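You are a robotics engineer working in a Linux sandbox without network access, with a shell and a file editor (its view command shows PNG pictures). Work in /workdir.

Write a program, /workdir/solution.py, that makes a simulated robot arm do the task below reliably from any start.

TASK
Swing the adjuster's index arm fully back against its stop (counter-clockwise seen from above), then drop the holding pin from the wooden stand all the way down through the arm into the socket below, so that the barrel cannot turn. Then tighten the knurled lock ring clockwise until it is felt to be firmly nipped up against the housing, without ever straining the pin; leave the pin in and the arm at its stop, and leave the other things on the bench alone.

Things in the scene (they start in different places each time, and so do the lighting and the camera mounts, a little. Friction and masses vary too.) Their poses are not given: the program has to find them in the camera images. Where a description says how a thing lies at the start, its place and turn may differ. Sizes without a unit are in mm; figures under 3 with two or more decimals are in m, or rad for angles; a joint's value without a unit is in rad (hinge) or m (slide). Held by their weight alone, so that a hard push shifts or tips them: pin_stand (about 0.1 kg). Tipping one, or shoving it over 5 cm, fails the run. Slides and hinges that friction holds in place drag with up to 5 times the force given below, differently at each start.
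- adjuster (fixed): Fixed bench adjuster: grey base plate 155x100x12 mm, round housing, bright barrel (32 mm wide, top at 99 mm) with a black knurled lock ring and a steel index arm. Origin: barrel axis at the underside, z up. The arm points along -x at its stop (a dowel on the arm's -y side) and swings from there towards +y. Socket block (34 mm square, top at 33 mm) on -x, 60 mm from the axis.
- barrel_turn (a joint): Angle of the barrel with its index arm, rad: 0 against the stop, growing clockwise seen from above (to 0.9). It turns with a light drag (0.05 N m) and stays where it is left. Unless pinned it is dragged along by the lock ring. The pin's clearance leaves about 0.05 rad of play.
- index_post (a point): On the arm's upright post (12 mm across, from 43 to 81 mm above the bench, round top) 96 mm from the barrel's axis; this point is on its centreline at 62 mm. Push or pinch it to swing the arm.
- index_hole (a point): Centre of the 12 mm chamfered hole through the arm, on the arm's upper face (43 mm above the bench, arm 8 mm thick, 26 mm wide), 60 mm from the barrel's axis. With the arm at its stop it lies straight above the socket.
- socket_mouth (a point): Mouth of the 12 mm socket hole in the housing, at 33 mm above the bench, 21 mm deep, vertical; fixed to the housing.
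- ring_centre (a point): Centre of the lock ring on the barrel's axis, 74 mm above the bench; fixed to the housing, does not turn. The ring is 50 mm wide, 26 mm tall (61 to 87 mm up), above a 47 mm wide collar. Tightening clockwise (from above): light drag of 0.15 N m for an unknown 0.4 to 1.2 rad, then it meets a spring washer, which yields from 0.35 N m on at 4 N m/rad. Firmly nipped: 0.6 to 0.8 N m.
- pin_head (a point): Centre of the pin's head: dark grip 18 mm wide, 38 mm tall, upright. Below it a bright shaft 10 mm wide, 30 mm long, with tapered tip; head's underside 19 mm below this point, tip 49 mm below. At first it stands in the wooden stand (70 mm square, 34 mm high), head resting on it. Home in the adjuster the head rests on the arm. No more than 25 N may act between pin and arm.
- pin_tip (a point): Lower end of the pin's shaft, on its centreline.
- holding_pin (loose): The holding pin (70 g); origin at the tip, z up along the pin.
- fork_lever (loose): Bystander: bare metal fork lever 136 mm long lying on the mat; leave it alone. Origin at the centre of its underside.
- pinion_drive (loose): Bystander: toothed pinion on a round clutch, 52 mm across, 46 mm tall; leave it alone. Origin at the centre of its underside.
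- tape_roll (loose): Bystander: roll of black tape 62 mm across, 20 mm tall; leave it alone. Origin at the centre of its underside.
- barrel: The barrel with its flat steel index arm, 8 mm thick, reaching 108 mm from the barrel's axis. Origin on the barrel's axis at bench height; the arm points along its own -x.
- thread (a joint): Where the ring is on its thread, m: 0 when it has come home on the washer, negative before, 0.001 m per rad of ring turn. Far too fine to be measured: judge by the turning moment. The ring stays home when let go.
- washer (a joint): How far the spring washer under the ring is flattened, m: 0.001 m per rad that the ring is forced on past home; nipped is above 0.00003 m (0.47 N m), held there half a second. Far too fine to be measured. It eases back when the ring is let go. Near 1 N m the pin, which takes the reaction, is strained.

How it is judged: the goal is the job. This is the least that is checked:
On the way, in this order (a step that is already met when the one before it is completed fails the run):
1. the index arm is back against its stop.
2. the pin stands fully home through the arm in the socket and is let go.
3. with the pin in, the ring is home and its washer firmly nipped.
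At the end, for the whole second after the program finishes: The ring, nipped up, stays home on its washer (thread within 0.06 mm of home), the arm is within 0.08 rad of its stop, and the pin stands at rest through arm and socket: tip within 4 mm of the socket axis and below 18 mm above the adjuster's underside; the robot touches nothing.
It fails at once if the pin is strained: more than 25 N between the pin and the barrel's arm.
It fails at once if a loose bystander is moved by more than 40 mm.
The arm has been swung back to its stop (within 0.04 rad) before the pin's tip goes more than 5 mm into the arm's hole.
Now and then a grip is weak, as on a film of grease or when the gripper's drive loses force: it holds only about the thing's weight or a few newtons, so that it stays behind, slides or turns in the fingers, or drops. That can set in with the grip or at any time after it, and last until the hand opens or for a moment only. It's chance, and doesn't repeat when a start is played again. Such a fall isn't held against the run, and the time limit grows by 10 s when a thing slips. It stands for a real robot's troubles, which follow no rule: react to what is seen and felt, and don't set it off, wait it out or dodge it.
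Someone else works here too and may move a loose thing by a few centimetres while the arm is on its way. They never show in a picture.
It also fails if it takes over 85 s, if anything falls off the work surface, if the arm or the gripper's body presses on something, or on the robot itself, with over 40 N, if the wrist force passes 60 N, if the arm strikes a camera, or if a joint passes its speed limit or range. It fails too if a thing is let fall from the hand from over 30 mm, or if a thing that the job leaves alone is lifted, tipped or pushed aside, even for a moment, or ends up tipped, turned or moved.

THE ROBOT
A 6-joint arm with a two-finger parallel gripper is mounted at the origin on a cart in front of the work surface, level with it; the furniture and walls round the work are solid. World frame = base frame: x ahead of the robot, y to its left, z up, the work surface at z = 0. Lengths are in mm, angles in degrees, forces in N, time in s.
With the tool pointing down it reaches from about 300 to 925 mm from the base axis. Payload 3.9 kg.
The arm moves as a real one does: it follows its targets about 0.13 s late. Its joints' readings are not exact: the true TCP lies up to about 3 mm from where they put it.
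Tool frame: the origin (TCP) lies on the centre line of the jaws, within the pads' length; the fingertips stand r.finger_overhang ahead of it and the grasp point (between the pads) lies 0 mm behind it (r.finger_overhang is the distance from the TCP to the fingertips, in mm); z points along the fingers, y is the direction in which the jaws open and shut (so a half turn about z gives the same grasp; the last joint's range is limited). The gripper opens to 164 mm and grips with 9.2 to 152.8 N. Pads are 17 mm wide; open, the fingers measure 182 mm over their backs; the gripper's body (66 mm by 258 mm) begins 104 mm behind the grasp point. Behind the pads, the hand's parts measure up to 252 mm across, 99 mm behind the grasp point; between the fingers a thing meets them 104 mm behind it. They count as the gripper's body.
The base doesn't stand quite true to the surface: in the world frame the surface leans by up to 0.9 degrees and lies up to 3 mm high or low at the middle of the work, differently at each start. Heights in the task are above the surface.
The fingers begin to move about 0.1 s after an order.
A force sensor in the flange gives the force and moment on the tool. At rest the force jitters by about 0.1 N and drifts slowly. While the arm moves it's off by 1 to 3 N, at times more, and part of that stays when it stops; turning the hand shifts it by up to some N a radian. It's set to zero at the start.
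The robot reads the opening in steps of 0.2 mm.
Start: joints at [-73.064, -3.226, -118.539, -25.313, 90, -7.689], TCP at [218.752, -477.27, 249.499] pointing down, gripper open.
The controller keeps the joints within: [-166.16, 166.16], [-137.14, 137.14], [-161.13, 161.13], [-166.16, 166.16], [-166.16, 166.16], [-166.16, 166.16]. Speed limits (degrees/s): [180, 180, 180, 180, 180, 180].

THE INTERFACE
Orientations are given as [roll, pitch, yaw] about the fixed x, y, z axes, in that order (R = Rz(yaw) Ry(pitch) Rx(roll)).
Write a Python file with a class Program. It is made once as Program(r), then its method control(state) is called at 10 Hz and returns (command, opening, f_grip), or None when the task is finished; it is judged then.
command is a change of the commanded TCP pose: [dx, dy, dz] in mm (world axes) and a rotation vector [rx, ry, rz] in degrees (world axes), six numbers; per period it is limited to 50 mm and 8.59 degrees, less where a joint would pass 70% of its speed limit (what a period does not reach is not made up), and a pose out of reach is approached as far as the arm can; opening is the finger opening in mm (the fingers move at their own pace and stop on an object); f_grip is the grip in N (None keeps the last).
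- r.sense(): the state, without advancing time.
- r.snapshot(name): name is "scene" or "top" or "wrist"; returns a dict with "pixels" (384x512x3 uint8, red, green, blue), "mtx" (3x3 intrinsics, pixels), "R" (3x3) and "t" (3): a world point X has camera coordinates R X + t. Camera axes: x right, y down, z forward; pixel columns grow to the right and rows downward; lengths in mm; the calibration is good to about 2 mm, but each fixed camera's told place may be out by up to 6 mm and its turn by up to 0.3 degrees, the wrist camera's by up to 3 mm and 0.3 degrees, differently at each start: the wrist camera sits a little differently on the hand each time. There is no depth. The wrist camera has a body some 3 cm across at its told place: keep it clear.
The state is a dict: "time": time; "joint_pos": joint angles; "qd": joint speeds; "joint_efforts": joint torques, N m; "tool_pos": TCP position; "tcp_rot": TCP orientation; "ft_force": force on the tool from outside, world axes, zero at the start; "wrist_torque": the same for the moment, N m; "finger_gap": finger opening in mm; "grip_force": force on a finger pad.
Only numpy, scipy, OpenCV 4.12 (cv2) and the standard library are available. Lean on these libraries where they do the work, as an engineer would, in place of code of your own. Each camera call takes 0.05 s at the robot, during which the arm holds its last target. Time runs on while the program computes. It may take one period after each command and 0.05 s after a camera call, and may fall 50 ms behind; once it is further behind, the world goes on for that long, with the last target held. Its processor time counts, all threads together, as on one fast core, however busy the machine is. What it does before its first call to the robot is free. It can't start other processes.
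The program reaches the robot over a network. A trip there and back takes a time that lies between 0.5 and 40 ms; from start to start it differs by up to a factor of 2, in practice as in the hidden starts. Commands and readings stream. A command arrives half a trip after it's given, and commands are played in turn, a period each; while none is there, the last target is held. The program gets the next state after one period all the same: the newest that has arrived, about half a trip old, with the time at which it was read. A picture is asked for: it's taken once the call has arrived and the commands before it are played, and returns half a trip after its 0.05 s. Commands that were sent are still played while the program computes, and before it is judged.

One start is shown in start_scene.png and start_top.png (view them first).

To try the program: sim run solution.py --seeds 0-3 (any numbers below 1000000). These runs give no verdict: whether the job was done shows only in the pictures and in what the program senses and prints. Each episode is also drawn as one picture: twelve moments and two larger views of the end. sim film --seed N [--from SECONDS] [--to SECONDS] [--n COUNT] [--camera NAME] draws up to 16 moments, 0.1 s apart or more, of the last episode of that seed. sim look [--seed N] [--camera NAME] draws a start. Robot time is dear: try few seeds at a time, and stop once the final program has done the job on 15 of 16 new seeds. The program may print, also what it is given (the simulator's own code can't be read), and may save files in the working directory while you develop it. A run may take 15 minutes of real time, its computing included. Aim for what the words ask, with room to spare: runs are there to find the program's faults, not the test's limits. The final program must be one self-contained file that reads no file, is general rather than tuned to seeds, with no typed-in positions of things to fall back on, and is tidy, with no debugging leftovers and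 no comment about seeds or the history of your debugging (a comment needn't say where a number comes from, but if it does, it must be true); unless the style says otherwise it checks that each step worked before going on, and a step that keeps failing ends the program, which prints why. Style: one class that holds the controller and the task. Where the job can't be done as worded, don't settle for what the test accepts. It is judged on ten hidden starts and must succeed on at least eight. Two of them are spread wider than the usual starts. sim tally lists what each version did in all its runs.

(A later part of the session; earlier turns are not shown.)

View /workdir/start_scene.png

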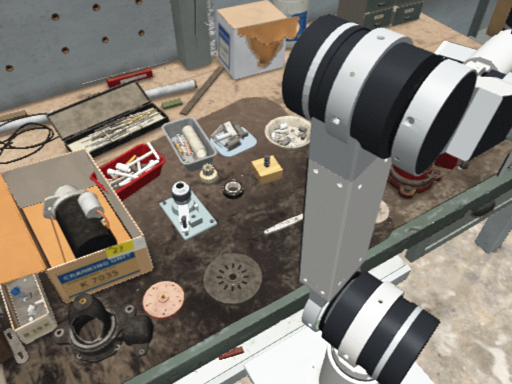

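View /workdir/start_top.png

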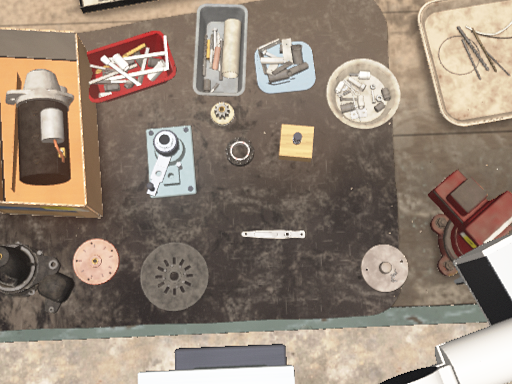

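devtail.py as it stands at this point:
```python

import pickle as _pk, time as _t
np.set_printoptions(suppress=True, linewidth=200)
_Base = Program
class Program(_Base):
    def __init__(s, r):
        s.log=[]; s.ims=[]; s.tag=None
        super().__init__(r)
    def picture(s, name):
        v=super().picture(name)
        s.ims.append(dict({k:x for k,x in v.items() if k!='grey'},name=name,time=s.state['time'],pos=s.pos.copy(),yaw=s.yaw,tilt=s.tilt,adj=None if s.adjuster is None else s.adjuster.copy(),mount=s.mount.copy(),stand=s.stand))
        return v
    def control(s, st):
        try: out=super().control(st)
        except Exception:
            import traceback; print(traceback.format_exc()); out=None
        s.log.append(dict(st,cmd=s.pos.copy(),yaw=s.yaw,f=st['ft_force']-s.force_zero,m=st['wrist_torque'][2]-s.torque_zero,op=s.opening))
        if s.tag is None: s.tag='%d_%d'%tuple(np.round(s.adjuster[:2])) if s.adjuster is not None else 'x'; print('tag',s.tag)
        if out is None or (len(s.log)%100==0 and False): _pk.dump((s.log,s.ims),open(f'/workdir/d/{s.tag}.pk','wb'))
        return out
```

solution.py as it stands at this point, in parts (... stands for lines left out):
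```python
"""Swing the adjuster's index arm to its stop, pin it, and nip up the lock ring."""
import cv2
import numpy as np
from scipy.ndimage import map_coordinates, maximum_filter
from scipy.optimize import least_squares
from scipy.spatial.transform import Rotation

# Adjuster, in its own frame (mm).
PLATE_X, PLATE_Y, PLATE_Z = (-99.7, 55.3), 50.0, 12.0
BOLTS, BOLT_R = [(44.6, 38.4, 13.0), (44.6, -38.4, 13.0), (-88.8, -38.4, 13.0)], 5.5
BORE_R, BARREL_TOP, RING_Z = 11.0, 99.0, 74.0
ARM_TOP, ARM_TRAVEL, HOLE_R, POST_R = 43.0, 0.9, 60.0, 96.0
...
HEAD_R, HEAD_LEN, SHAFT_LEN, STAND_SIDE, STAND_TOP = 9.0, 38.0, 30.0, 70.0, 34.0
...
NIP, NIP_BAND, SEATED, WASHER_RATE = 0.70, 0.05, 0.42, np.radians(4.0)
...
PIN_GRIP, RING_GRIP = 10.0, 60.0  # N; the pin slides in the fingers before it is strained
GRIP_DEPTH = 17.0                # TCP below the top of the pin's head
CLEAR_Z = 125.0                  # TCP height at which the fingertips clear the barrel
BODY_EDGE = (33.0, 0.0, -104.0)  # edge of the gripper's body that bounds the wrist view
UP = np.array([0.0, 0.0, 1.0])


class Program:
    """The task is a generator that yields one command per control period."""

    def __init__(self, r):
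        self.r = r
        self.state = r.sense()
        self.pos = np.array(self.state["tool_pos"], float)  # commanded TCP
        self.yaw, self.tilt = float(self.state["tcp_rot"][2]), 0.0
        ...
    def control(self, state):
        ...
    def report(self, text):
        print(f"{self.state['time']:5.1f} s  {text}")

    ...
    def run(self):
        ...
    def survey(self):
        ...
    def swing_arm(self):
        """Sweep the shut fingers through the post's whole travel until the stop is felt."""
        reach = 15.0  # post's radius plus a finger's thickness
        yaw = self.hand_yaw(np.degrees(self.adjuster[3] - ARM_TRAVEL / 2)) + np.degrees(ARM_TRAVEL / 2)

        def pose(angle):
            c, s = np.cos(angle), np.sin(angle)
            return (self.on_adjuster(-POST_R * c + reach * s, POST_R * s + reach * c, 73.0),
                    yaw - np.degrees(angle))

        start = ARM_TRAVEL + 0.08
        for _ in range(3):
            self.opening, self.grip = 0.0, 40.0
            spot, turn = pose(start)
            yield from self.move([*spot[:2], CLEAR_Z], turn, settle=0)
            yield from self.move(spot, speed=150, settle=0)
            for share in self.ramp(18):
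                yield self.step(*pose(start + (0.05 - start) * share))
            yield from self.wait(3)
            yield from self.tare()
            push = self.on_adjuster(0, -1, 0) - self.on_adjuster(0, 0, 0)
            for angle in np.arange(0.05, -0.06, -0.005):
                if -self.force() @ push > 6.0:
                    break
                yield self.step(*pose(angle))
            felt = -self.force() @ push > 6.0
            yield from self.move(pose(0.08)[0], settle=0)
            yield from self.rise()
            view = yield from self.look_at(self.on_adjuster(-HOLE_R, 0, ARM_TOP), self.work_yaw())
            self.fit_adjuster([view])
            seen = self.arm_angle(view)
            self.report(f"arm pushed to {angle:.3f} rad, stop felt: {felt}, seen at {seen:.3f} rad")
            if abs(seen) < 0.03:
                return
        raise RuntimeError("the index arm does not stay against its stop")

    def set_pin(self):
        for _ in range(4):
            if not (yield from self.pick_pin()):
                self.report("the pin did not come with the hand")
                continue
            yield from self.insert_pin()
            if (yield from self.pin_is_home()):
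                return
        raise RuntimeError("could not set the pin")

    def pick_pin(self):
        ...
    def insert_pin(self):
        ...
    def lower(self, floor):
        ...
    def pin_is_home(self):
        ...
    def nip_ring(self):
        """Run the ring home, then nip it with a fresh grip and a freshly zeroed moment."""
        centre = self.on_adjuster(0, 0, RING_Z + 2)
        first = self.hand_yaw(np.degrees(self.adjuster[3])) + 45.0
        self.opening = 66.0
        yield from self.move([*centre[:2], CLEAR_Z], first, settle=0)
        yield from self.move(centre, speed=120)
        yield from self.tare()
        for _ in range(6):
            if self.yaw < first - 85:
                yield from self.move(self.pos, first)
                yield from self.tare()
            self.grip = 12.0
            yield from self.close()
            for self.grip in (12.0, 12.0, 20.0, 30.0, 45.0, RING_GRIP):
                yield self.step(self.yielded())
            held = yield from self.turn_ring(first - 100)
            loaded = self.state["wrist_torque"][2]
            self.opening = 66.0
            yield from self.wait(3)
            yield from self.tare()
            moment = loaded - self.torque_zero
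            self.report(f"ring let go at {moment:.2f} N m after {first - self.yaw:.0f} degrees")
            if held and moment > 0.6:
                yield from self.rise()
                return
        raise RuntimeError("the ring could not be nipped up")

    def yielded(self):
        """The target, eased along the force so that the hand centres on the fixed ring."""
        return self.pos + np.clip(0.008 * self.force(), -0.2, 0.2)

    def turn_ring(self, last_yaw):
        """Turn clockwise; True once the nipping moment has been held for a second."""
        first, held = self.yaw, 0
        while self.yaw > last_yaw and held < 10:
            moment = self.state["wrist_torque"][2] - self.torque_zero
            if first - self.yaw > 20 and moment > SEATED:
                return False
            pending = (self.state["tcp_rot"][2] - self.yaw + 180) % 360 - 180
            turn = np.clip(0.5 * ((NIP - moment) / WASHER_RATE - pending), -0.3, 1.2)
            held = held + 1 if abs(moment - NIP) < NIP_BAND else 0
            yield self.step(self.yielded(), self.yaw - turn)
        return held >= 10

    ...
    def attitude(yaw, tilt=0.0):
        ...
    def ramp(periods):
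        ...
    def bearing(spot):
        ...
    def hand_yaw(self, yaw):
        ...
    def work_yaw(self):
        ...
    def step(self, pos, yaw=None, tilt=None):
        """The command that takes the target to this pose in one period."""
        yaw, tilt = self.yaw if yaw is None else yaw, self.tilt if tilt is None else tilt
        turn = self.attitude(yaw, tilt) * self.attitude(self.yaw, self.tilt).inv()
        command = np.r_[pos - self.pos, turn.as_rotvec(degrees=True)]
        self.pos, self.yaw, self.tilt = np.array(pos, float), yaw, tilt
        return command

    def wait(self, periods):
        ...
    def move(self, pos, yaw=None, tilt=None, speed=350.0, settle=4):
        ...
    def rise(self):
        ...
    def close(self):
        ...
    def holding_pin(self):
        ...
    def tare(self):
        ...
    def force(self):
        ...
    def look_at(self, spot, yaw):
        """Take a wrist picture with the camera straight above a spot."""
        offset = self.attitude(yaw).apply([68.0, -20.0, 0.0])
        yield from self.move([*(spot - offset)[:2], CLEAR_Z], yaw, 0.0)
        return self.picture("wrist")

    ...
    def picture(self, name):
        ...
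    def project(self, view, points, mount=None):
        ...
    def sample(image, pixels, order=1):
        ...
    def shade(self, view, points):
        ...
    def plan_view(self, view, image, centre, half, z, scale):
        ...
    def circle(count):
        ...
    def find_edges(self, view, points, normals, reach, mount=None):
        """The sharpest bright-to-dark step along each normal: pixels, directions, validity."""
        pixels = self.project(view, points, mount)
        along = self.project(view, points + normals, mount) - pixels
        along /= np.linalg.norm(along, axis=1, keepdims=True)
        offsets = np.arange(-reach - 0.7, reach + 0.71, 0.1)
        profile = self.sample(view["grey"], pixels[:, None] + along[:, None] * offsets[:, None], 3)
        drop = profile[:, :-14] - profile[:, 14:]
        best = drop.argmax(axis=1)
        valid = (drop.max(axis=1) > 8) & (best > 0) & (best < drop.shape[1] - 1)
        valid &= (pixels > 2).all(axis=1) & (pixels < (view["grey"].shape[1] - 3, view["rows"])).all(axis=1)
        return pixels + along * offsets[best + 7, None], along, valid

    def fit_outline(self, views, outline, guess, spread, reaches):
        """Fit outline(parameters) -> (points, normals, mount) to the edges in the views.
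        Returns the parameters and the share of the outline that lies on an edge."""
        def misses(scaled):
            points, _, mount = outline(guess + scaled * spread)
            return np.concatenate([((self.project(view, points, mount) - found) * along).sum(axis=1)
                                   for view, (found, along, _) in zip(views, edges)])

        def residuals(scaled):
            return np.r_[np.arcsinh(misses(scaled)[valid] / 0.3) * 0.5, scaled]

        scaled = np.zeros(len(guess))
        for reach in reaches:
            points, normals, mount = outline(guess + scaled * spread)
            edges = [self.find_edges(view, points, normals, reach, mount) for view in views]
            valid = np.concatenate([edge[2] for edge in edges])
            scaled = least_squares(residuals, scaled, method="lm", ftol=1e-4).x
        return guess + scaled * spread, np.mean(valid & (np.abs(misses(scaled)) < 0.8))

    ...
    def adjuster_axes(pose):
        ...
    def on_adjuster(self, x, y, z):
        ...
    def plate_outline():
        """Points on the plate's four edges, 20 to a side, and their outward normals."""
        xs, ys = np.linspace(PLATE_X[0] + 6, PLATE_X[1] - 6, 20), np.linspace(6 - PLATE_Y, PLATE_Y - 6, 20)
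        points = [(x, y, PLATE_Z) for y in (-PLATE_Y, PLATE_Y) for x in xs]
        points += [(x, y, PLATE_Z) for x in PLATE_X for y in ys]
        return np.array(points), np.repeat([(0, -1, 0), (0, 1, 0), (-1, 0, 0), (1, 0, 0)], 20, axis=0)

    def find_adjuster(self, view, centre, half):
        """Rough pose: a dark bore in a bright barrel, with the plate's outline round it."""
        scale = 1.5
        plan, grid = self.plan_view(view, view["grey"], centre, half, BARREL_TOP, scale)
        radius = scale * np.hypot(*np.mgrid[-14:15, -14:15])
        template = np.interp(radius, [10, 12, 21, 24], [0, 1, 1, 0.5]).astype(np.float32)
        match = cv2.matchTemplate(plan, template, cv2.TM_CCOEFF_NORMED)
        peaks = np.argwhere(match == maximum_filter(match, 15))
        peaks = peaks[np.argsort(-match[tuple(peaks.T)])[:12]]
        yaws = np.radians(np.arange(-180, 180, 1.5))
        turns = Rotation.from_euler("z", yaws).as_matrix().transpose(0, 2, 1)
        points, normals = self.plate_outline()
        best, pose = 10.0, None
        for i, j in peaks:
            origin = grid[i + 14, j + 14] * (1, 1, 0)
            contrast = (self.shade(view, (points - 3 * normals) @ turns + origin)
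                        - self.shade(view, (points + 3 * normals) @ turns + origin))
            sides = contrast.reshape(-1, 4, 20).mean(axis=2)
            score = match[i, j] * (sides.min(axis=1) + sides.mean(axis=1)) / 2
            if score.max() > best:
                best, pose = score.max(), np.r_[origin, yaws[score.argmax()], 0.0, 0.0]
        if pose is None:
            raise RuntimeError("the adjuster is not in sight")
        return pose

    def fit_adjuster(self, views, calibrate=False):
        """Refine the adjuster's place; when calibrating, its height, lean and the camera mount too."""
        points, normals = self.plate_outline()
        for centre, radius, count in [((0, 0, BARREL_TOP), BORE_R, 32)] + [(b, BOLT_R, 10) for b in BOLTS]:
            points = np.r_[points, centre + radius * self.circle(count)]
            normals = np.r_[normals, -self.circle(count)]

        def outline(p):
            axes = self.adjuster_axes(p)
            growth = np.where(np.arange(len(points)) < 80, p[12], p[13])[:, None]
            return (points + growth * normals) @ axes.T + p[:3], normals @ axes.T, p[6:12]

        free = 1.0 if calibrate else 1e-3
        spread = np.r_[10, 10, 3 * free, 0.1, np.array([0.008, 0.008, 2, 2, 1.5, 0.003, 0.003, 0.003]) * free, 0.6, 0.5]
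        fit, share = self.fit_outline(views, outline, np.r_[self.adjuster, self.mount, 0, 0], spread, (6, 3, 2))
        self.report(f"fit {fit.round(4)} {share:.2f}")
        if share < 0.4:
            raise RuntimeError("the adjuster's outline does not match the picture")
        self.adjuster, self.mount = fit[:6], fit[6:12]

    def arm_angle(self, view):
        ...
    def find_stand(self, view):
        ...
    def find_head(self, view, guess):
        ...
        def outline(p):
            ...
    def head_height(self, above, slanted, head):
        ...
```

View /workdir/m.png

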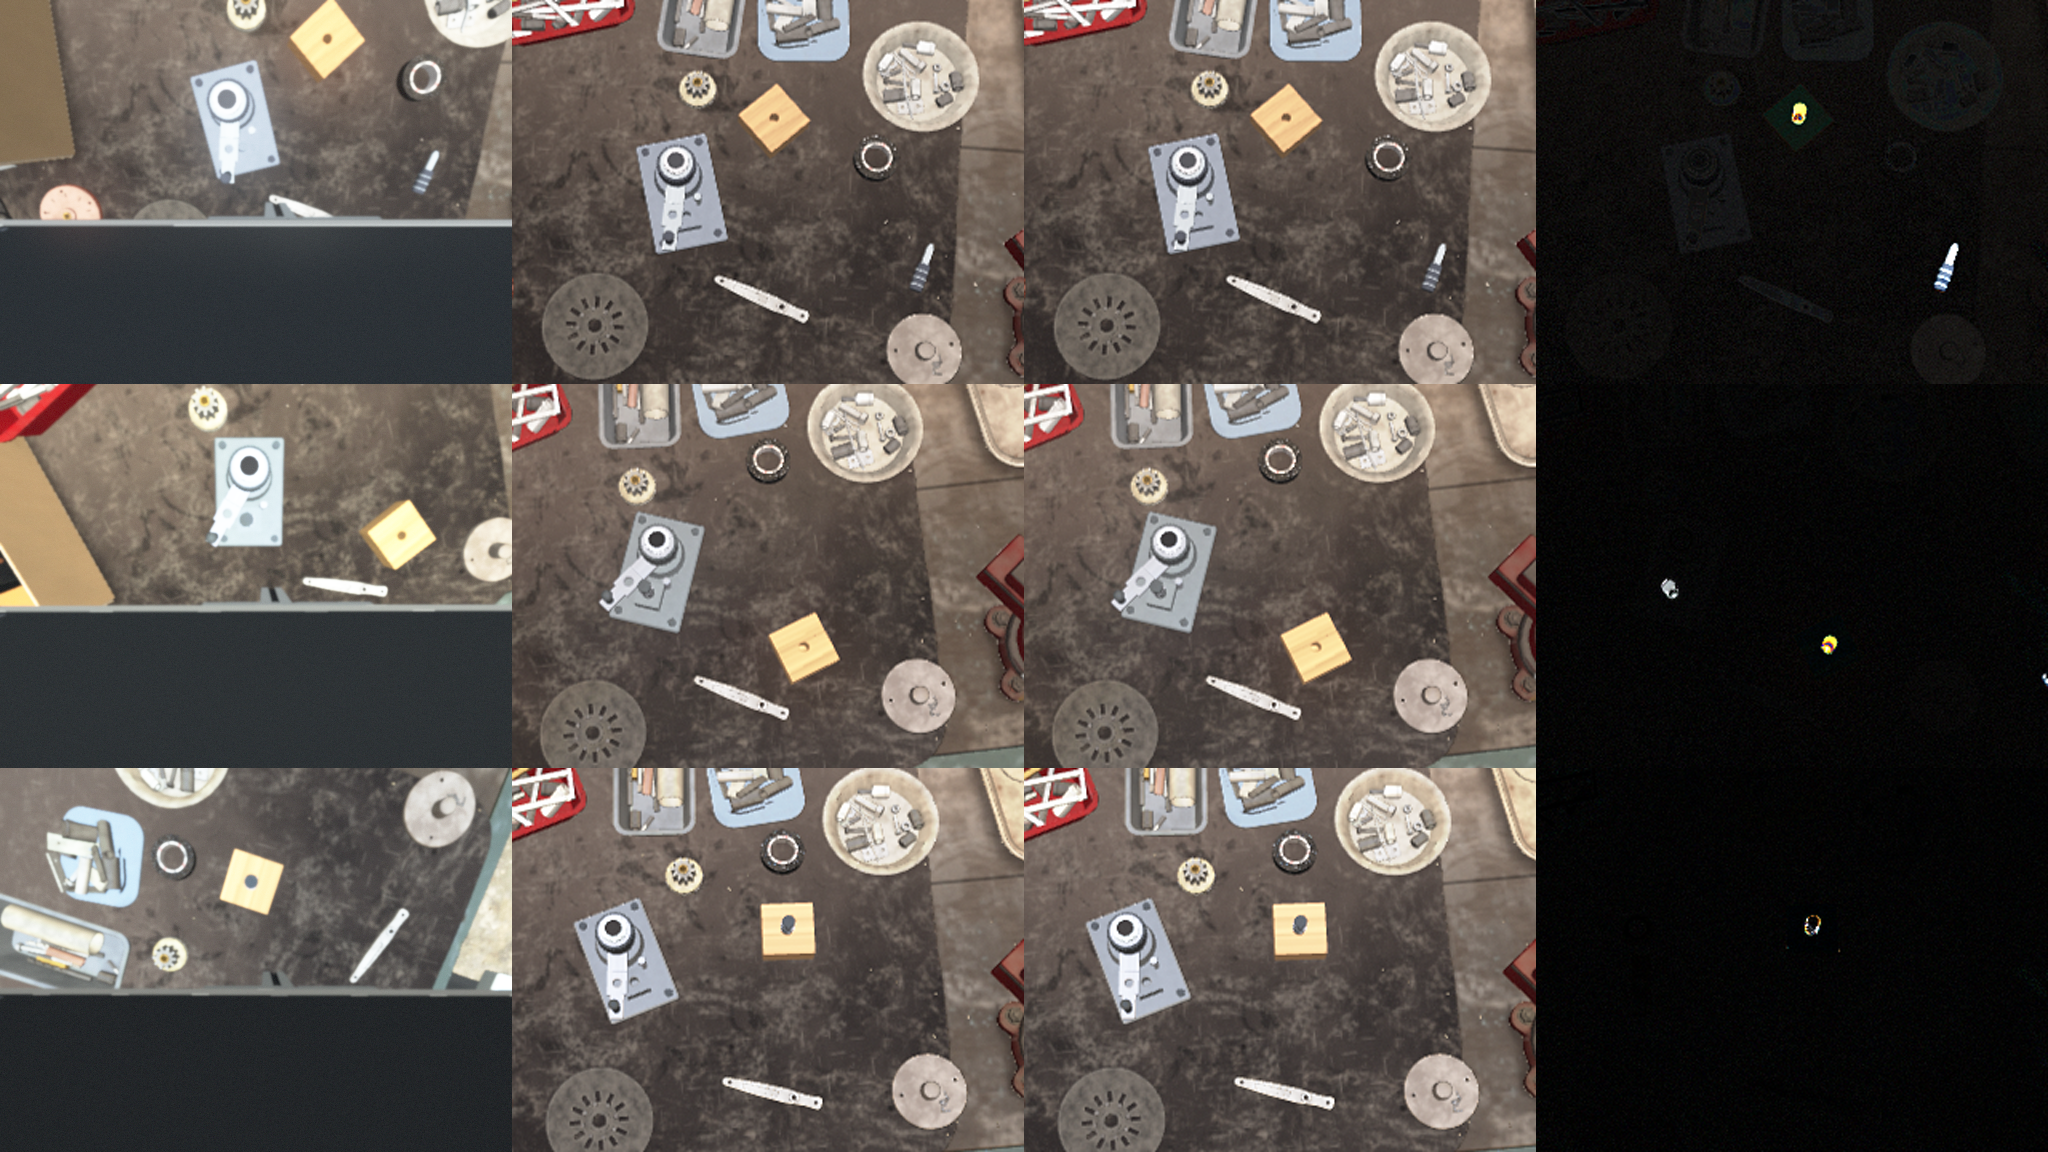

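```bash
cd /workdir; cat > solution.py <<'E'
"""Swing the adjuster's index arm to its stop, pin it, and nip up the lock ring.

The top camera finds things roughly, the wrist camera measures them, and every contact
(the stop, the pin's seat, the ring's washer) is made by feel. Units: mm, N, N m; the hand's
angles are in degrees, the adjuster's in rad.
"""
import cv2
import numpy as np
from scipy.ndimage import map_coordinates, maximum_filter
from scipy.optimize import least_squares
from scipy.spatial.transform import Rotation

# The adjuster, in its own frame.
PLATE_X, PLATE_Y, PLATE_Z = (-99.7, 55.3), 50.0, 12.0
BOLTS, BOLT_R = [(44.6, 38.4, 13.0), (44.6, -38.4, 13.0), (-88.8, -38.4, 13.0)], 5.5
BORE_R, BARREL_TOP, RING_Z = 11.0, 99.0, 74.0
ARM_TOP, ARM_TRAVEL, HOLE_R, POST_R = 43.0, 0.9, 60.0, 96.0
AT_STOP = 0.03

# The pin and its stand.
HEAD_R, HEAD_LEN, SHAFT_R, SHAFT_LEN = 9.0, 38.0, 5.0, 30.0
STAND_SIDE, STAND_TOP = 70.0, 34.0

# The ring's moments, and the washer's stiffness per degree.
NIP, NIP_BAND, SEATED, WASHER_RATE = 0.70, 0.05, 0.42, np.radians(4.0)

# The hand.
PIN_GRIP, RING_GRIP = 10.0, 60.0  # a light grip lets the pin slide before it is strained
GRIP_HEIGHT = 21.0                # of the TCP above the underside of the pin's head
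PAD_HALF_WIDTH = 8.5
CLEAR_Z = 125.0                   # TCP height at which the fingertips clear the barrel
REGRIP_TILT = 40.0                # of the hand when it takes a lying pin to stand it up
CAMERA_OFFSET = (68.0, -20.0, 0.0)  # nominal, across the tool's axis
BODY_EDGE = (33.0, 0.0, -104.0)     # the edge of the gripper's body that bounds the wrist view

UP = np.array([0.0, 0.0, 1.0])


class Program:
    """The task is a generator that yields one command per control period."""

    def __init__(self, r):
        self.r = r
        self.state = r.sense()
        self.pos = np.array(self.state["tool_pos"], float)  # the commanded pose
        self.yaw, self.tilt = float(self.state["tcp_rot"][2]), 0.0
        self.parking = self.pos, self.yaw
        self.opening, self.grip = 50.0, 30.0
        self.force_zero, self.moment_zero = np.zeros(3), 0.0
        self.mount = np.zeros(6)  # correction of the wrist camera: shift, rotation vector
        self.first_view = None    # the top picture at the start
        self.adjuster = None      # x, y, z, yaw, lean about x, lean about y
        self.stand = None         # centre of the stand's top
        self.task = self.run()

    def control(self, state):
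        self.state = state
        command = next(self.task, None)
        return None if command is None else (command, self.opening, self.grip)

    def report(self, text):
        print(f"{self.state['time']:5.1f} s  {text}")

    def run(self):
        try:
            yield from self.survey()
            yield from self.swing_arm()
            yield from self.set_pin()
            yield from self.nip_ring()
            top, angle = yield from self.inspect()
            if not self.is_home(top) or abs(angle) > 0.08:
                raise RuntimeError("the pin or the arm is out of place after tightening")
            self.report("done")
        except RuntimeError as error:
            self.report(f"giving up: {error}")
            yield from self.rise()

    def survey(self):
        """Find adjuster and stand. Views at three turns of the hand calibrate the wrist camera."""
        self.first_view = self.picture("top")
        self.adjuster = self.find_adjuster(self.first_view)
        self.stand = self.find_stand(self.first_view, self.adjuster, 550.0)
        views = []
        for turn in (-80.0, 0.0, 80.0):
            spot = self.on_adjuster(-30, 0, ARM_TOP)
            views.append((yield from self.look_at(spot, self.bearing(spot) + turn)))
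            if len(views) == 1:
                origins = self.grid(self.adjuster, 22.0, 0.0, 2.0).reshape(-1, 3)
                yaws = self.adjuster[3] + np.radians(np.arange(-6, 7, 2))
                self.adjuster = self.match_plate(views[0], origins, yaws)
                self.fit_adjuster(views)
        self.fit_adjuster(views, calibrate=True)
        self.report(f"adjuster at {self.adjuster[:3].round(1)}, turned {self.adjuster[3]:.2f} rad")

    # ------------------------------------------------------------- index arm

    def swing_arm(self):
        """Sweep the shut fingers through the post's whole travel until the stop is felt."""
        reach = 15.0  # the post's radius and a finger's thickness
        yaw = self.nearest_grasp(np.degrees(self.adjuster[3] - ARM_TRAVEL / 2), self.adjuster)

        def pose(angle):
            c, s = np.cos(angle), np.sin(angle)
            return (self.on_adjuster(reach * s - POST_R * c, reach * c + POST_R * s, 73.0),
                    yaw + np.degrees(ARM_TRAVEL / 2 - angle))

        start, near = ARM_TRAVEL + 0.08, 0.05
        back = self.adjuster_axes(self.adjuster)[:, 1]
        for _ in range(3):
            self.opening, self.grip = 0.0, 40.0
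            spot, turn = pose(start)
            yield from self.move([*spot[:2], CLEAR_Z], turn, settle=0)
            yield from self.move(spot, speed=150, settle=0)
            for share in self.ramp(18):
                yield self.step(*pose(start + (near - start) * share))
            yield from self.wait(2)
            yield from self.tare()
            for angle in np.arange(near, -0.07, -0.005):
                felt = self.force() @ back > 6.0
                if felt:
                    break
                yield self.step(*pose(angle))
            yield from self.move(pose(0.08)[0], settle=0)
            yield from self.rise()
            view = yield from self.look_at(self.on_adjuster(-HOLE_R, 0, ARM_TOP), self.work_yaw())
            self.fit_adjuster([view])
            seen = self.arm_angle(view)
            self.report(f"stop {'felt' if felt else 'not felt'}, arm seen at {seen:.3f} rad")
            if felt and abs(seen) < AT_STOP:
                return
        raise RuntimeError("the index arm does not stay against its stop")

    # ------------------------------------------------------------------- pin

    def set_pin(self):
        top = None  # of the pin's head, if the pin stands in the arm
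        for _ in range(5):
            if top is None:
                top = yield from self.sight_pin_in_stand()
            if top is None:
                offset = yield from self.recover_pin()
            else:
                offset = yield from self.take_upright_pin(top)
            if not self.holding_pin():
                self.report("the pin did not come with the hand")
                top = None
                continue
            yield from self.insert_pin(offset)
            top, angle = yield from self.inspect()
            if self.is_home(top):
                return
            if top is None and abs(angle) > AT_STOP:
                yield from self.swing_arm()
        raise RuntimeError("the pin could not be set")

    def stand_yaw(self):
        """The gripper's long body lies fore and aft at the stand: the tall things on the
        bench are to the left and right."""
        return 90.0 if self.stand[1] > self.adjuster[1] else -90.0

    def sight_pin_in_stand(self):
        """The top of the pin's head, with the hand above it, or None if the stand is empty."""
        self.opening = 56.0
        empty = 0
        for _ in range(6):
            above = yield from self.look_at(self.stand, self.stand_yaw())
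            expected, self.stand = self.stand, self.find_stand(above, self.stand, 150.0)
            if np.linalg.norm(self.stand - expected) > 18:
                continue
            head = self.find_head(above, self.stand + HEAD_LEN * UP)
            if head is None:
                empty += 1
                if empty == 2:
                    return None
                continue
            yield from self.move([*head[:2], CLEAR_Z])
            top = self.head_height(above, self.picture("wrist"), head)
            if top is not None and abs(top[2] - head[2]) < 11:
                return top
        raise RuntimeError("the pin in the stand could not be measured")

    def take_upright_pin(self, top):
        """Returns where the underside of the head is from the TCP."""
        self.opening, self.grip = 56.0, PIN_GRIP
        yield from self.move([*top[:2], CLEAR_Z], settle=0)
        yield from self.move(top + 22 * UP, speed=150, settle=3)
        if self.head_is_at(self.picture("wrist"), top):
            yield from self.move(top + (GRIP_HEIGHT - HEAD_LEN) * UP, speed=150, settle=2)
            yield from self.close()
        yield from self.move([*self.pos[:2], CLEAR_Z], speed=120, settle=2)
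        return -GRIP_HEIGHT * UP

    def insert_pin(self, offset):
        """Carry the pin over the hole, feel it down and let go. Offset: from the TCP to the
        underside of the head, in level axes that turn with the hand."""
        yaw = self.work_yaw() + (self.stand_yaw() if self.tilt else 0.0)
        hole = self.on_adjuster(-HOLE_R, 0, ARM_TOP)
        home = hole - Rotation.from_euler("z", yaw, degrees=True).apply(offset)
        path = np.linspace(self.pos, home, 100)[:, :2]
        if any(np.linalg.norm(path - self.on_adjuster(x, 0, RING_Z)[:2], axis=1).min() < gap
               for x, gap in ((0.0, 48.0), (-POST_R, 26.0))):
            yield from self.move([*self.pos[:2], CLEAR_Z + 45], settle=0)
        yield from self.move([*home[:2], self.pos[2]], yaw, settle=0)
        self.grip = PIN_GRIP
        yield from self.move(home + (SHAFT_LEN + 7) * UP, speed=80, settle=2)
        if not self.holding_pin():
            self.report("the pin was lost on the way")
            yield from self.rise()
            return
        yield from self.tare()
        # The pads fix the pin across the jaws, so a missed hole is sought along them.
        search = [home + along * self.heading(yaw) for along in (3, -3, 6, -6, 9, -9)]
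        nudges = 3
        while True:
            height, push = yield from self.touch_down(home[2] - 6)
            depth = SHAFT_LEN - (height - home[2])
            self.report(f"pin's tip {depth:.1f} mm deep, force {push.round(1)} N")
            if depth > 12 or nudges == 0 or not self.holding_pin():
                break
            if depth > 3:
                nudges -= 1
                spot = self.pos[:2] + push[:2] / max(np.linalg.norm(push[:2]), 1.0)
                yield from self.move([*spot, self.pos[2] + 1], settle=1)
            elif search:
                yield from self.move(self.pos + 3 * UP, settle=0)
                yield from self.move([*search.pop(0)[:2], self.pos[2]], settle=2)
            else:
                raise RuntimeError("the pin does not find the hole")
        self.opening = 30.0
        yield from self.wait(4)
        yield from self.rise()

    def inspect(self):
        """The top of the pin's head (None if it isn't in the arm) and the arm's angle."""
        seated = self.on_adjuster(-HOLE_R, 0, ARM_TOP + HEAD_LEN)
        self.opening = 56.0
        yield from self.move([*seated[:2], CLEAR_Z], self.work_yaw(), 0.0)
        slanted = self.picture("wrist")
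        above = yield from self.look_at(seated, self.work_yaw())
        head = self.find_head(above, seated)
        top = None if head is None else self.head_height(above, slanted, head)
        angle = self.arm_angle(above)
        pin = "not seen" if top is None else f"{top[2] - seated[2]:.1f} mm above home"
        self.report(f"pin {pin}, arm seen at {angle:.3f} rad")
        return top, angle

    def is_home(self, top):
        return top is not None and top[2] < self.on_adjuster(-HOLE_R, 0, ARM_TOP + HEAD_LEN + 5)[2]

    def holding_pin(self):
        return abs(self.state["finger_gap"] - 2 * HEAD_R) < 3

    # ------------------------------------------------------------ fallen pin

    def recover_pin(self):
        """Lay a fallen pin on the stand, clear of clutter and pointing a known way, take it
        there with a tilted hand and turn it upright. Returns its offset as insert_pin needs it."""
        shoulder, aim = yield from self.sight_fallen_pin()
        yaw = self.nearest_grasp(aim, shoulder)
        self.opening, self.grip = 34.0, 25.0
        spot = shoulder - GRIP_HEIGHT * self.heading(aim)
        yield from self.move([*spot[:2], CLEAR_Z], yaw, settle=0)
        yield from self.grasp_lying(spot, self.r.finger_overhang)
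        yield from self.move([*self.pos[:2], CLEAR_Z], speed=200, settle=0)
        if not self.holding_pin():
            return None
        side = self.stand_yaw()
        yield from self.move([*self.stand[:2], CLEAR_Z], side if np.cos(np.radians(yaw - aim)) > 0 else -side, settle=0)
        yield from self.move(self.stand + (self.r.finger_overhang + 8) * UP, speed=150, settle=2)
        yield from self.tare()
        yield from self.touch_down(self.pos[2] - 18)
        self.opening = 34.0
        yield from self.wait(3)
        yield from self.move(self.pos + 35 * UP, speed=150, settle=0)
        yield from self.move([*self.stand[:2], CLEAR_Z - 25], side, -REGRIP_TILT, settle=0)
        tilt = np.radians(REGRIP_TILT)
        corner = self.r.finger_overhang * np.cos(tilt) + PAD_HALF_WIDTH * np.sin(tilt)
        below = yield from self.grasp_lying(self.stand + HEAD_R * UP, corner)
        yield from self.move([*self.pos[:2], CLEAR_Z], speed=150, settle=0)
        if not self.holding_pin():
            return None
        yield from self.move([*self.adjuster_side()[:2], CLEAR_Z + 45], side, 90.0 - REGRIP_TILT, settle=0)
        return np.array([-below, 0.0, -GRIP_HEIGHT])

    def adjuster_side(self):
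        """A place beside the adjuster, on the stand's side."""
        return self.on_adjuster(-HOLE_R, 70 * np.sign(self.stand_yaw()), 0)

    def sight_fallen_pin(self):
        """The centre of the head's underside and the way the tip points, for a lying pin."""
        self.report("looking for the fallen pin")
        parking, yaw = self.parking
        yield from self.move([*self.pos[:2], parking[2]], settle=0)
        yield from self.move(parking, yaw, settle=2)
        view = self.picture("top")
        change = cv2.absdiff(view["grey"], self.first_view["grey"])
        spots = self.grid(self.adjuster, 500.0, self.adjuster[2] + HEAD_R, 3.0)
        spots = spots[self.plan(view, change, spots) > 30]
        shoulder, aim = self.match_lying_pin(view, spots[::1 + len(spots) // 1500], np.arange(0, 360, 8))
        yield from self.move([*shoulder[:2], parking[2]], settle=0)
        view = yield from self.look_at(shoulder, self.stand_yaw())
        spots = self.grid(shoulder, 24.0, self.support_height(shoulder) + HEAD_R, 1.5).reshape(-1, 3)
        return self.match_lying_pin(view, spots, aim + np.arange(-21, 22, 3))

    def support_height(self, spot):
        """Height of what lies under a spot: the stand, the adjuster's plate or the bench."""
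        if np.linalg.norm((spot - self.stand)[:2]) < 0.65 * STAND_SIDE:
            return self.stand[2]
        x, y, _ = (spot - self.adjuster[:3]) @ self.adjuster_axes(self.adjuster)
        on_plate = PLATE_X[0] - 15 < x < PLATE_X[1] + 15 and abs(y) < PLATE_Y + 15
        return self.adjuster[2] + (PLATE_Z if on_plate else 0.0)

    def grasp_lying(self, spot, tip_depth):
        """Feel the fingertips down on either side of a lying head, then close just above
        the surface. Returns how far the pin's axis is below the TCP."""
        touching = spot + (tip_depth - HEAD_R) * UP
        yield from self.move(touching + 9 * UP, speed=100, settle=2)
        yield from self.tare()
        height, _ = yield from self.touch_down(touching[2] - 42)
        yield from self.move([*self.pos[:2], height + 1.5], settle=1)
        yield from self.close()
        return tip_depth + self.state["tool_pos"][2] - height - HEAD_R

    # ------------------------------------------------------------- lock ring

    def nip_ring(self):
        """Run the ring home, then nip it up with a fresh grip: the sensor's zero shifts as
        the hand turns, so the moment that counts is measured over a short turn."""
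        centre = self.on_adjuster(0, 0, RING_Z + 2)
        first, seated = self.work_yaw() + 45.0, False
        self.opening = 66.0
        yield from self.move([*centre[:2], CLEAR_Z], first, settle=0)
        yield from self.move(centre, speed=120, settle=2)
        yield from self.tare()
        for _ in range(7):
            if self.yaw < first - 85:
                yield from self.move(self.pos, first)
                yield from self.tare()
            self.grip = 12.0
            yield from self.close()
            for grip in (12.0, 12.0, 20.0, 30.0, 45.0, RING_GRIP):
                self.grip = grip
                yield self.step(self.centred())
            held = yield from self.turn_ring(self.yaw - 20 if seated else first - 100)
            loaded = self.state["wrist_torque"][2]
            self.opening = 66.0
            yield from self.wait(3)
            yield from self.tare()
            moment = loaded - self.moment_zero
            self.report(f"ring let go at {moment:.2f} N m, hand turned {first - self.yaw:.0f} degrees")
            if held and moment > 0.6:
                yield from self.rise()
                return
            seated = moment > 0.35
        raise RuntimeError("the ring could not be nipped up")

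    def turn_ring(self, last_yaw):
        """Turn clockwise; True once the nipping moment has been held for a second."""
        first, held, weak = self.yaw, 0, 0
        while self.yaw > last_yaw and held < 10:
            moment = self.state["wrist_torque"][2] - self.moment_zero
            weak = weak + 1 if self.state["grip_force"] < RING_GRIP / 3 else 0
            if weak > 3 or np.linalg.norm(self.force()) > 35 or (first - self.yaw > 20 and moment > SEATED):
                return False
            pending = (self.state["tcp_rot"][2] - self.yaw + 180) % 360 - 180
            turn = np.clip(0.5 * ((NIP - moment) / WASHER_RATE - pending), -0.3, 1.2)
            held = held + 1 if abs(moment - NIP) < NIP_BAND else 0
            yield self.step(self.centred(), self.yaw - turn)
        return held >= 10

    def centred(self):
        """The target, eased along the force so that the hand centres on the fixed ring."""
        return self.pos + np.clip(0.008 * self.force(), -0.2, 0.2)

    # ---------------------------------------------------------------- motion

    @staticmethod
    def attitude(yaw, tilt=0.0):
        """The hand points down; a positive tilt leans the wrist towards its heading."""
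        return Rotation.from_euler("xyz", [180.0, tilt, yaw], degrees=True)

    @staticmethod
    def heading(yaw):
        return np.array([np.cos(np.radians(yaw)), np.sin(np.radians(yaw)), 0.0])

    @staticmethod
    def bearing(spot):
        return np.degrees(np.arctan2(spot[1], spot[0]))

    @staticmethod
    def ramp(periods):
        return (1 - np.cos(np.pi * np.arange(1, periods + 1) / periods)) / 2

    def nearest_grasp(self, yaw, spot):
        """Of two grasps half a turn apart, the one nearer the middle of the last joint's range."""
        middle = self.bearing(spot)
        return middle + (yaw - middle + 90) % 180 - 90

    def work_yaw(self):
        return self.nearest_grasp(np.degrees(self.adjuster[3]), self.adjuster)

    def step(self, pos, yaw=None, tilt=None):
        """The command that takes the target to this pose in one period."""
        yaw, tilt = self.yaw if yaw is None else yaw, self.tilt if tilt is None else tilt
        turn = self.attitude(yaw, tilt) * self.attitude(self.yaw, self.tilt).inv()
        command = np.r_[pos - self.pos, turn.as_rotvec(degrees=True)]
        self.pos, self.yaw, self.tilt = np.array(pos, float), yaw, tilt
        return command

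    def wait(self, periods):
        for _ in range(periods):
            yield np.zeros(6)

    def move(self, pos, yaw=None, tilt=None, speed=350.0, settle=4):
        start = np.r_[self.pos, self.yaw, self.tilt]
        change = np.r_[pos, self.yaw if yaw is None else yaw, self.tilt if tilt is None else tilt] - start
        length, turn = np.linalg.norm(change[:3]), np.hypot(change[3], 1.3 * change[4])
        seconds = max(np.pi / 2 * length / speed, np.pi / 2 * turn / 80, 0.06 * np.sqrt(length), 0.1)
        for share in self.ramp(int(np.ceil(10 * seconds))):
            pose = start + share * change
            yield self.step(pose[:3], pose[3], pose[4])
        yield from self.wait(settle)

    def rise(self):
        yield from self.move([*self.pos[:2], max(self.pos[2], CLEAR_Z)], speed=200, settle=0)

    def touch_down(self, floor):
        """Creep down until something is felt and ease off; returns that height and the force."""
        while self.pos[2] > floor and self.force()[2] < 3.0:
            yield self.step(self.pos - 0.5 * UP)
        height, push = self.state["tool_pos"][2], self.force()
        yield self.step(np.r_[self.pos[:2], height + 0.5])
        return height, push

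    def close(self):
        self.opening = 0.0
        yield from self.wait(3)
        for _ in range(15):
            gap = self.state["finger_gap"]
            yield from self.wait(1)
            if abs(self.state["finger_gap"] - gap) < 0.3:
                return

    def tare(self):
        readings = []
        for _ in range(3):
            yield from self.wait(1)
            readings.append([*self.state["ft_force"], self.state["wrist_torque"][2]])
        zero = np.mean(readings, axis=0)
        self.force_zero, self.moment_zero = zero[:3], zero[3]

    def force(self):
        return self.state["ft_force"] - self.force_zero

    def look_at(self, spot, yaw):
        """Take a wrist picture with the camera straight above a spot."""
        offset = self.attitude(yaw).apply(CAMERA_OFFSET)
        yield from self.move([*(spot - offset)[:2], CLEAR_Z], yaw, 0.0)
        return self.picture("wrist")

    # --------------------------------------------------------------- cameras

    def picture(self, name):
        view = dict(self.r.snapshot(name), wrist=name == "wrist")
        colour = cv2.GaussianBlur(view["pixels"].astype(np.float32), (0, 0), 0.6)
        view.update(colour=colour, grey=colour.mean(axis=2), last_row=len(colour) - 3)
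        if view["wrist"]:
            edge = self.state["tool_pos"] + self.attitude(self.yaw, self.tilt).apply(BODY_EDGE)
            view["last_row"] = self.project(view, edge)[1]
        return view

    @staticmethod
    def in_red(view):
        """The view by red light alone, in which the pin's head stands out from the wood."""
        return dict(view, grey=view["colour"][..., 0])

    def project(self, view, points, mount=None):
        camera = points @ view["R"].T + view["t"]
        if view["wrist"]:
            mount = self.mount if mount is None else mount
            camera = camera @ cv2.Rodrigues(mount[3:])[0].T + mount[:3]
        return (camera @ view["mtx"].T)[..., :2] / camera[..., 2:]

    @staticmethod
    def sample(image, pixels, order=1):
        return map_coordinates(image, [pixels[..., 1], pixels[..., 0]], order=order, mode="nearest")

    def shade(self, view, points):
        return self.sample(view["grey"], self.project(view, points))

    @staticmethod
    def grid(centre, half, z, pitch):
        ticks = np.arange(-half, half, pitch)
        x, y = np.meshgrid(centre[0] + ticks, centre[1] + ticks, indexing="ij")
        return np.dstack([x, y, np.full_like(x, z)])

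    def plan(self, view, image, grid):
        """An image resampled on a grid of world points, zero where they are out of sight."""
        pixels = self.project(view, grid).astype(np.float32)
        pixels[pixels[..., 1] > view["last_row"]] = -10
        return cv2.remap(image, pixels, None, cv2.INTER_LINEAR)

    @staticmethod
    def turned(points, angles):
        """The points turned about z by each of the angles (rad)."""
        return points @ Rotation.from_euler("z", angles).as_matrix().transpose(0, 2, 1)

    @staticmethod
    def circle(count):
        angles = np.arange(count) * 2 * np.pi / count
        return np.c_[np.cos(angles), np.sin(angles), np.zeros(count)]

    def find_edges(self, view, points, normals, reach, mount):
        """The sharpest bright-to-dark step along each normal: pixels, directions, validity."""
        pixels = self.project(view, points, mount)
        along = self.project(view, points + normals, mount) - pixels
        along /= np.linalg.norm(along, axis=1, keepdims=True)
        offsets = np.arange(-reach - 0.7, reach + 0.71, 0.1)
        profile = self.sample(view["grey"], pixels[:, None] + along[:, None] * offsets[:, None], 3)
        drop = profile[:, :-14] - profile[:, 14:]
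        best = drop.argmax(axis=1)
        valid = (drop.max(axis=1) > 8) & (best > 0) & (best < drop.shape[1] - 1)
        valid &= ((pixels > 2) & (pixels < (view["grey"].shape[1] - 3, view["last_row"]))).all(axis=1)
        return pixels + along * offsets[best + 7, None], along, valid

    def fit_outline(self, views, outline, guess, spread):
        """Fit outline(parameters) -> (points, normals, mount) to the edges in the views.
        Returns the parameters and the share of the outline that lies on an edge."""
        def misses(scaled):
            points, _, mount = outline(guess + scaled * spread)
            return np.concatenate([((self.project(view, points, mount) - found) * along).sum(axis=1)
                                   for view, (found, along, _) in zip(views, edges)])

        def residuals(scaled):
            return np.r_[0.5 * np.arcsinh(misses(scaled)[valid] / 0.3), scaled]

        scaled = np.zeros(len(guess))
        for reach in (6, 3, 2):
            points, normals, mount = outline(guess + scaled * spread)
            edges = [self.find_edges(view, points, normals, reach, mount) for view in views]
            valid = np.concatenate([edge[2] for edge in edges])
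            scaled = least_squares(residuals, scaled, method="lm", ftol=1e-4).x
        return guess + scaled * spread, np.mean(valid & (np.abs(misses(scaled)) < 0.8))

    # --------------------------------------------------- seeing the adjuster

    @staticmethod
    def adjuster_axes(pose):
        return cv2.Rodrigues(np.array([pose[4], pose[5], 0.0]))[0] @ cv2.Rodrigues(pose[3] * UP)[0]

    def on_adjuster(self, x, y, z):
        return self.adjuster_axes(self.adjuster) @ (x, y, z) + self.adjuster[:3]

    @staticmethod
    def plate_outline():
        """Points on the plate's four edges, 20 to a side, and their outward normals."""
        xs, ys = np.linspace(PLATE_X[0] + 6, PLATE_X[1] - 6, 20), np.linspace(6 - PLATE_Y, PLATE_Y - 6, 20)
        points = [(x, y, PLATE_Z) for y in (-PLATE_Y, PLATE_Y) for x in xs]
        points += [(x, y, PLATE_Z) for x in PLATE_X for y in ys]
        return np.array(points), np.repeat([(0, -1, 0), (0, 1, 0), (-1, 0, 0), (1, 0, 0)], 20, axis=0)

    def find_adjuster(self, view):
        """Rough pose: a dark bore in a bright barrel, with the plate's outline round it."""
        grid = self.grid((600.0, 0.0), 450.0, BARREL_TOP, 1.5)  # the arm's reach
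        radius = 1.5 * np.hypot(*np.mgrid[-14:15, -14:15])
        template = np.interp(radius, [BORE_R - 1, BORE_R + 1, 21, 24], [0, 1, 1, 0.5]).astype(np.float32)
        match = cv2.matchTemplate(self.plan(view, view["grey"], grid), template, cv2.TM_CCOEFF_NORMED)
        peaks = np.argwhere(match == maximum_filter(match, 15))
        peaks = peaks[np.argsort(-match[tuple(peaks.T)])[:12]]
        origins = grid[tuple(peaks.T + 14)] * (1, 1, 0)
        return self.match_plate(view, origins, np.radians(np.arange(-180, 180, 1.5)), match[tuple(peaks.T)])

    def match_plate(self, view, origins, yaws, weights=1.0):
        """The pose, of those offered, with the plate brightest against the mat on all sides."""
        points, normals = self.plate_outline()
        inner, outer = (self.shade(view, self.turned(points + gap * normals, yaws)[:, None] + origins[:, None])
                        for gap in (-2.5, 2.5))
        sides = (inner - outer).reshape(len(yaws), len(origins), 4, -1).mean(axis=3)
        score = weights * (sides.min(axis=2) + sides.mean(axis=2)) / 2
        if score.max() < 10:
            raise RuntimeError("the adjuster is not in sight")
        i, j = np.unravel_index(score.argmax(), score.shape)
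        return np.r_[origins[j], yaws[i], 0.0, 0.0]

    def fit_adjuster(self, views, calibrate=False):
        """Refine the adjuster's place; when calibrating, its height and lean and the camera's mount too."""
        points, normals = self.plate_outline()
        on_plate = len(points)
        for centre, radius, count in [((0, 0, BARREL_TOP), BORE_R, 32)] + [(bolt, BOLT_R, 10) for bolt in BOLTS]:
            points = np.r_[points, centre + radius * self.circle(count)]
            normals = np.r_[normals, -self.circle(count)]

        def outline(p):
            axes = self.adjuster_axes(p)
            blur = np.where(np.arange(len(points)) < on_plate, p[12], p[13])[:, None]
            return (points + blur * normals) @ axes.T + p[:3], normals @ axes.T, p[6:12]

        free = 1.0 if calibrate else 1e-3
        lean_and_mount = np.array([0.008, 0.008, 2, 2, 1.5, 0.003, 0.003, 0.003])
        spread = np.r_[10, 10, 3 * free, 0.1, lean_and_mount * free, 0.6, 0.5]
        fit, share = self.fit_outline(views, outline, np.r_[self.adjuster, self.mount, 0, 0], spread)
        if share < 0.4:
            raise RuntimeError("the adjuster's outline does not match the picture")
        self.adjuster, self.mount = fit[:6], fit[6:12]

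    def arm_angle(self, view):
        """The angle at which the flanks of the bright arm and of its dark post match best."""
        flanks = [(-r, side * 13, ARM_TOP, side) for r in range(38, 74, 3) for side in (-1, 1)]
        flanks += [(-r, side * 9, ARM_TOP, side) for r in range(80, 108, 3) for side in (-1, 1)]
        flanks += [(-POST_R, side * 6, z, -side) for z in range(45, 76, 5) for side in (-1, 1)]
        flanks = np.array(flanks)
        angles = np.arange(-0.1, ARM_TRAVEL + 0.1, 0.004)
        axes = self.adjuster_axes(self.adjuster)
        bright, dark = (self.shade(view, self.turned(flanks[:, :3] + np.outer(flanks[:, 3], (0, gap, 0)), -angles)
                                   @ axes.T + self.adjuster[:3]) for gap in (-1.2, 1.2))
        return angles[np.tanh((bright - dark) / 25).sum(axis=1).argmax()]

    # ------------------------------------------------- seeing stand and pin

    def find_stand(self, view, near, half):
        """Centre of the stand's top, a yellow square."""
        red, green, blue = np.moveaxis(view["colour"], 2, 0)
        pitch = 1.5
        grid = self.grid(near, half, STAND_TOP + self.adjuster[2], pitch)
        yellow = self.plan(view, np.minimum(red, green) - 0.6 * blue, grid)
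        best, found = 0.3, None
        for level in range(40, 180, 10):
            for contour in cv2.findContours(np.uint8(yellow > level), cv2.RETR_LIST, cv2.CHAIN_APPROX_SIMPLE)[0]:
                (j, i), sides, _ = cv2.minAreaRect(contour)
                misfit = np.abs(pitch * np.array(sides) / STAND_SIDE - 1).sum()
                misfit += 1 - cv2.contourArea(contour) / max(np.prod(sides), 1.0)
                if misfit < best:
                    best, found = misfit, grid[0, 0] + pitch * np.array([i, j, 0])
        if found is None:
            raise RuntimeError("the pin's stand is not in sight")
        return found

    def find_head(self, view, guess):
        """Centre of the upright head's top, a dark disc near the guess, or None."""
        rim = self.circle(32)

        def outline(p):
            return np.r_[p[:2], guess[2]] + p[2] * rim, -rim, None

        fit, share = self.fit_outline([self.in_red(view)], outline, np.r_[guess[:2], HEAD_R], np.array([5, 5, 2]))
        return np.r_[fit[:2], guess[2]] if share > 0.5 and abs(fit[2] - HEAD_R) < 1.8 else None

    def rim_contrast(self, view, centres, near):
        """How much brighter it is outside the head's rim than inside, round the half of the
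        rim that is nearer to the camera or farther from it, for each of the centres."""
        away = (centres[0] + view["R"].T @ view["t"]) * (1, 1, 0)
        rim = self.circle(48)
        rim = rim[rim @ away * (-1 if near else 1) > 0]
        view = self.in_red(view)
        return (self.shade(view, centres[:, None] + (HEAD_R + 0.4) * rim)
                - self.shade(view, centres[:, None] + (HEAD_R - 1.6) * rim))

    def head_height(self, above, slanted, head):
        """Slide the head's top along the first view's ray until it fits the slanted view, or None."""
        ray = -above["R"].T @ above["t"] - head
        tops = head + np.outer(np.arange(-14, 36, 0.5), ray / ray[2])
        contrast = self.rim_contrast(slanted, tops, near=False)
        best = contrast.mean(axis=1).argmax()
        return tops[best] if np.mean(contrast[best] > 12) > 0.7 else None

    def head_is_at(self, view, top):
        """Whether the lower rim of the head is still within a few mm of where it was measured."""
        feet = self.grid(top, 3.0, top[2] - HEAD_LEN, 0.75).reshape(-1, 3)
        return np.mean(self.rim_contrast(view, feet, near=True) > 12, axis=1).max() > 0.6

    def match_lying_pin(self, view, spots, aims):
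        """The spot and aim at which a short bright shaft, clear all round, leaves a darker head."""
        if len(spots):
            reaches = np.linspace(2, SHAFT_LEN - 7, 6)
            parts = [[(x, y, 0) for x in reaches] for y in (-2.5, 2.5, -SHAFT_R - 2.5, SHAFT_R + 2.5)]
            parts += [[(x, y, 0) for x in xs for y in (-3, 0, 3)] for xs in ((-2, -6), (SHAFT_LEN + 3, SHAFT_LEN + 6))]
            points = self.turned(np.reshape(parts, (-1, 3)), np.radians(aims))[:, None] + spots[:, None]
            shades = self.shade(view, points).reshape(len(aims), len(spots), len(parts), -1).mean(axis=3)
            contrast = shades[..., :2].min(axis=2, keepdims=True) - shades[..., 2:]
            score = contrast.min(axis=2) + contrast.mean(axis=2)
            if score.max() > 60:
                i, j = np.unravel_index(score.argmax(), score.shape)
                return spots[j], float(aims[i])
        raise RuntimeError("the fallen pin is not in sight")
E
sed -i "s/if k!='grey'/if k not in ('grey','colour')/; s/s.torque_zero/s.moment_zero/" devtail.py
cat > off.py <<'E'
import pickle,glob,cv2,numpy as np,time
import solution as S
np.set_printoptions(precision=1,suppress=True,linewidth=200)
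def prep(v):
    c=cv2.GaussianBlur(v['pixels'].astype(np.float32),(0,0),.6); return dict(v,colour=c,grey=c.mean(2),last_row=v.get('rows',v.get('last_row',381)))
def mk(v):
    P=S.Program.__new__(S.Program); P.mount=v['mount']; P.adjuster=v['adj']; P.stand=v['stand']; return P
if __name__=='__main__':
  for f in sorted(glob.glob('d/[0-9]*.pk')):
    l,ims=pickle.load(open(f,'rb')); V=[prep(v) for v in ims]; P=mk(V[5]); print(f)
    st=P.find_stand(V[5],P.stand,150); h=P.find_head(V[5],st+38*S.UP); print(st,h,P.head_height(V[5],V[6],h),P.head_is_at(V[6],h),[P.head_is_at(V[6],h+d) for d in ([8,0,0],[-8,0,0],[0,8,0],[0,-8,0],[0,20,0],[0,-35,0])])
    seat=P.on_adjuster(-60,0,81); print(' nopin',P.find_head(V[4],seat),end=' ')
    if len(V)>11:
      for a,b in ((-3,-4),(-1,-2)):
        h=P.find_head(V[a],seat); print(P.head_height(V[a],V[b],h)-seat,round(P.arm_angle(V[a]),3),end=' ')
    print()
  l,ims=pickle.load(open('dd/560_-10.pk','rb')); V=[prep(v) for v in ims]; P=mk(V[-1]); t=time.time()
  sp=P.grid(P.adjuster,500.,9.,3.); sp=sp[P.plan(V[-1],cv2.absdiff(V[-1]['grey'],V[0]['grey']),sp)>30]; s,a=P.match_lying_pin(V[-1],sp,np.arange(0,360,8)); print(len(sp),s,a,time.time()-t)
  print(P.match_lying_pin(V[-4],P.grid(s,24.,9.,1.5).reshape(-1,3),a+np.arange(-21,22,3)))
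E
python3 off.py; for s in $(seq 100 147); do sim look --seed $s --camera top; done | awk '{print $2}' > looks.txt; wc -l looks.txt
```

```text
d/530_-81.pk
[ 572.1 -319.5   37.4] [ 572.2 -319.7   75.4] [ 572.2 -319.7   72.9] True [np.False_, np.False_, np.True_, np.False_, np.False_, np.False_]
 nopin None [-0.2 -0.1 -0.5] 0.004 [ 0.2  3.8 -1. ] 0.044 
d/554_52.pk
[ 489.9 -344.8   34.5] [ 489.6 -345.3   72.5] [ 489.5 -345.3   65.5] True [np.False_, np.False_, np.True_, np.False_, np.False_, np.False_]
 nopin None [-0.5  0.5 -0.5] -0.004 [ 1.1  3.4 -0.5] 0.036 
d/561_-42.pk
[ 601.1 -236.5   32.8] [ 601.3 -236.4   70.8] [ 601.3 -236.5   69.3] True [np.False_, np.False_, np.True_, np.False_, np.False_, np.False_]
 nopin None 
d/568_34.pk
[ 480.7 -159.    36.9] [ 480.1 -159.6   74.9] [ 480.2 -159.6   70.4] True [np.False_, np.False_, np.True_, np.False_, np.False_, np.False_]
 nopin None [-0.3  0.1  0.5] 0.0 [0.9 4.5 1. ] 0.044 
d/579_-40.pk
[ 454.8 -222.1   32.8] [ 454.3 -222.4   70.8] [ 454.3 -222.4   66.8] True [np.False_, np.False_, np.True_, np.False_, np.False_, np.False_]
 nopin None [-0.1  0.  -0.5] 0.0 [ 0.   2.2 -0.5] 0.036 
d/582_-12.pk
[ 439.7 -267.8   33.9] [ 439.7 -267.7   71.9] [ 439.6 -267.7   72.4] True [np.False_, np.False_, np.True_, np.False_, np.False_, np.False_]
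 nopin None [-0.1 -0.   0.5] 0.0 [1.4 4.1 0.5] 0.044 
d/648_-102.pk
[ 517.  -340.    34.7] [ 516.3 -340.2   72.7] [ 516.3 -340.1   67.7] True [np.False_, np.False_, np.True_, np.False_, np.False_, np.False_]
 nopin None [0.1 0.1 0. ] 0.0 [-0.9  4.   0.5] 0.044 
419 [ 463.  -356.6    9. ] 344.0 0.16604280471801758
48 looks.txt
Traceback (most recent call last):
  File "/workdir/off.py", line 19, in <module>
    print(P.match_lying_pin(V[-4],P.grid(s,24.,9.,1.5).reshape(-1,3),a+np.arange(-21,22,3)))
          ~~~~~~~~~~~~~~~~~^^^^^^^^^^^^^^^^^^^^^^^^^^^^^^^^^^^^^^^^^^^^^^^^^^^^^^^^^^^^^^^^
  File "/workdir/solution.py", line 684, in match_lying_pin
    raise RuntimeError("the fallen pin is not in sight")
RuntimeError: the fallen pin is not in sight
```

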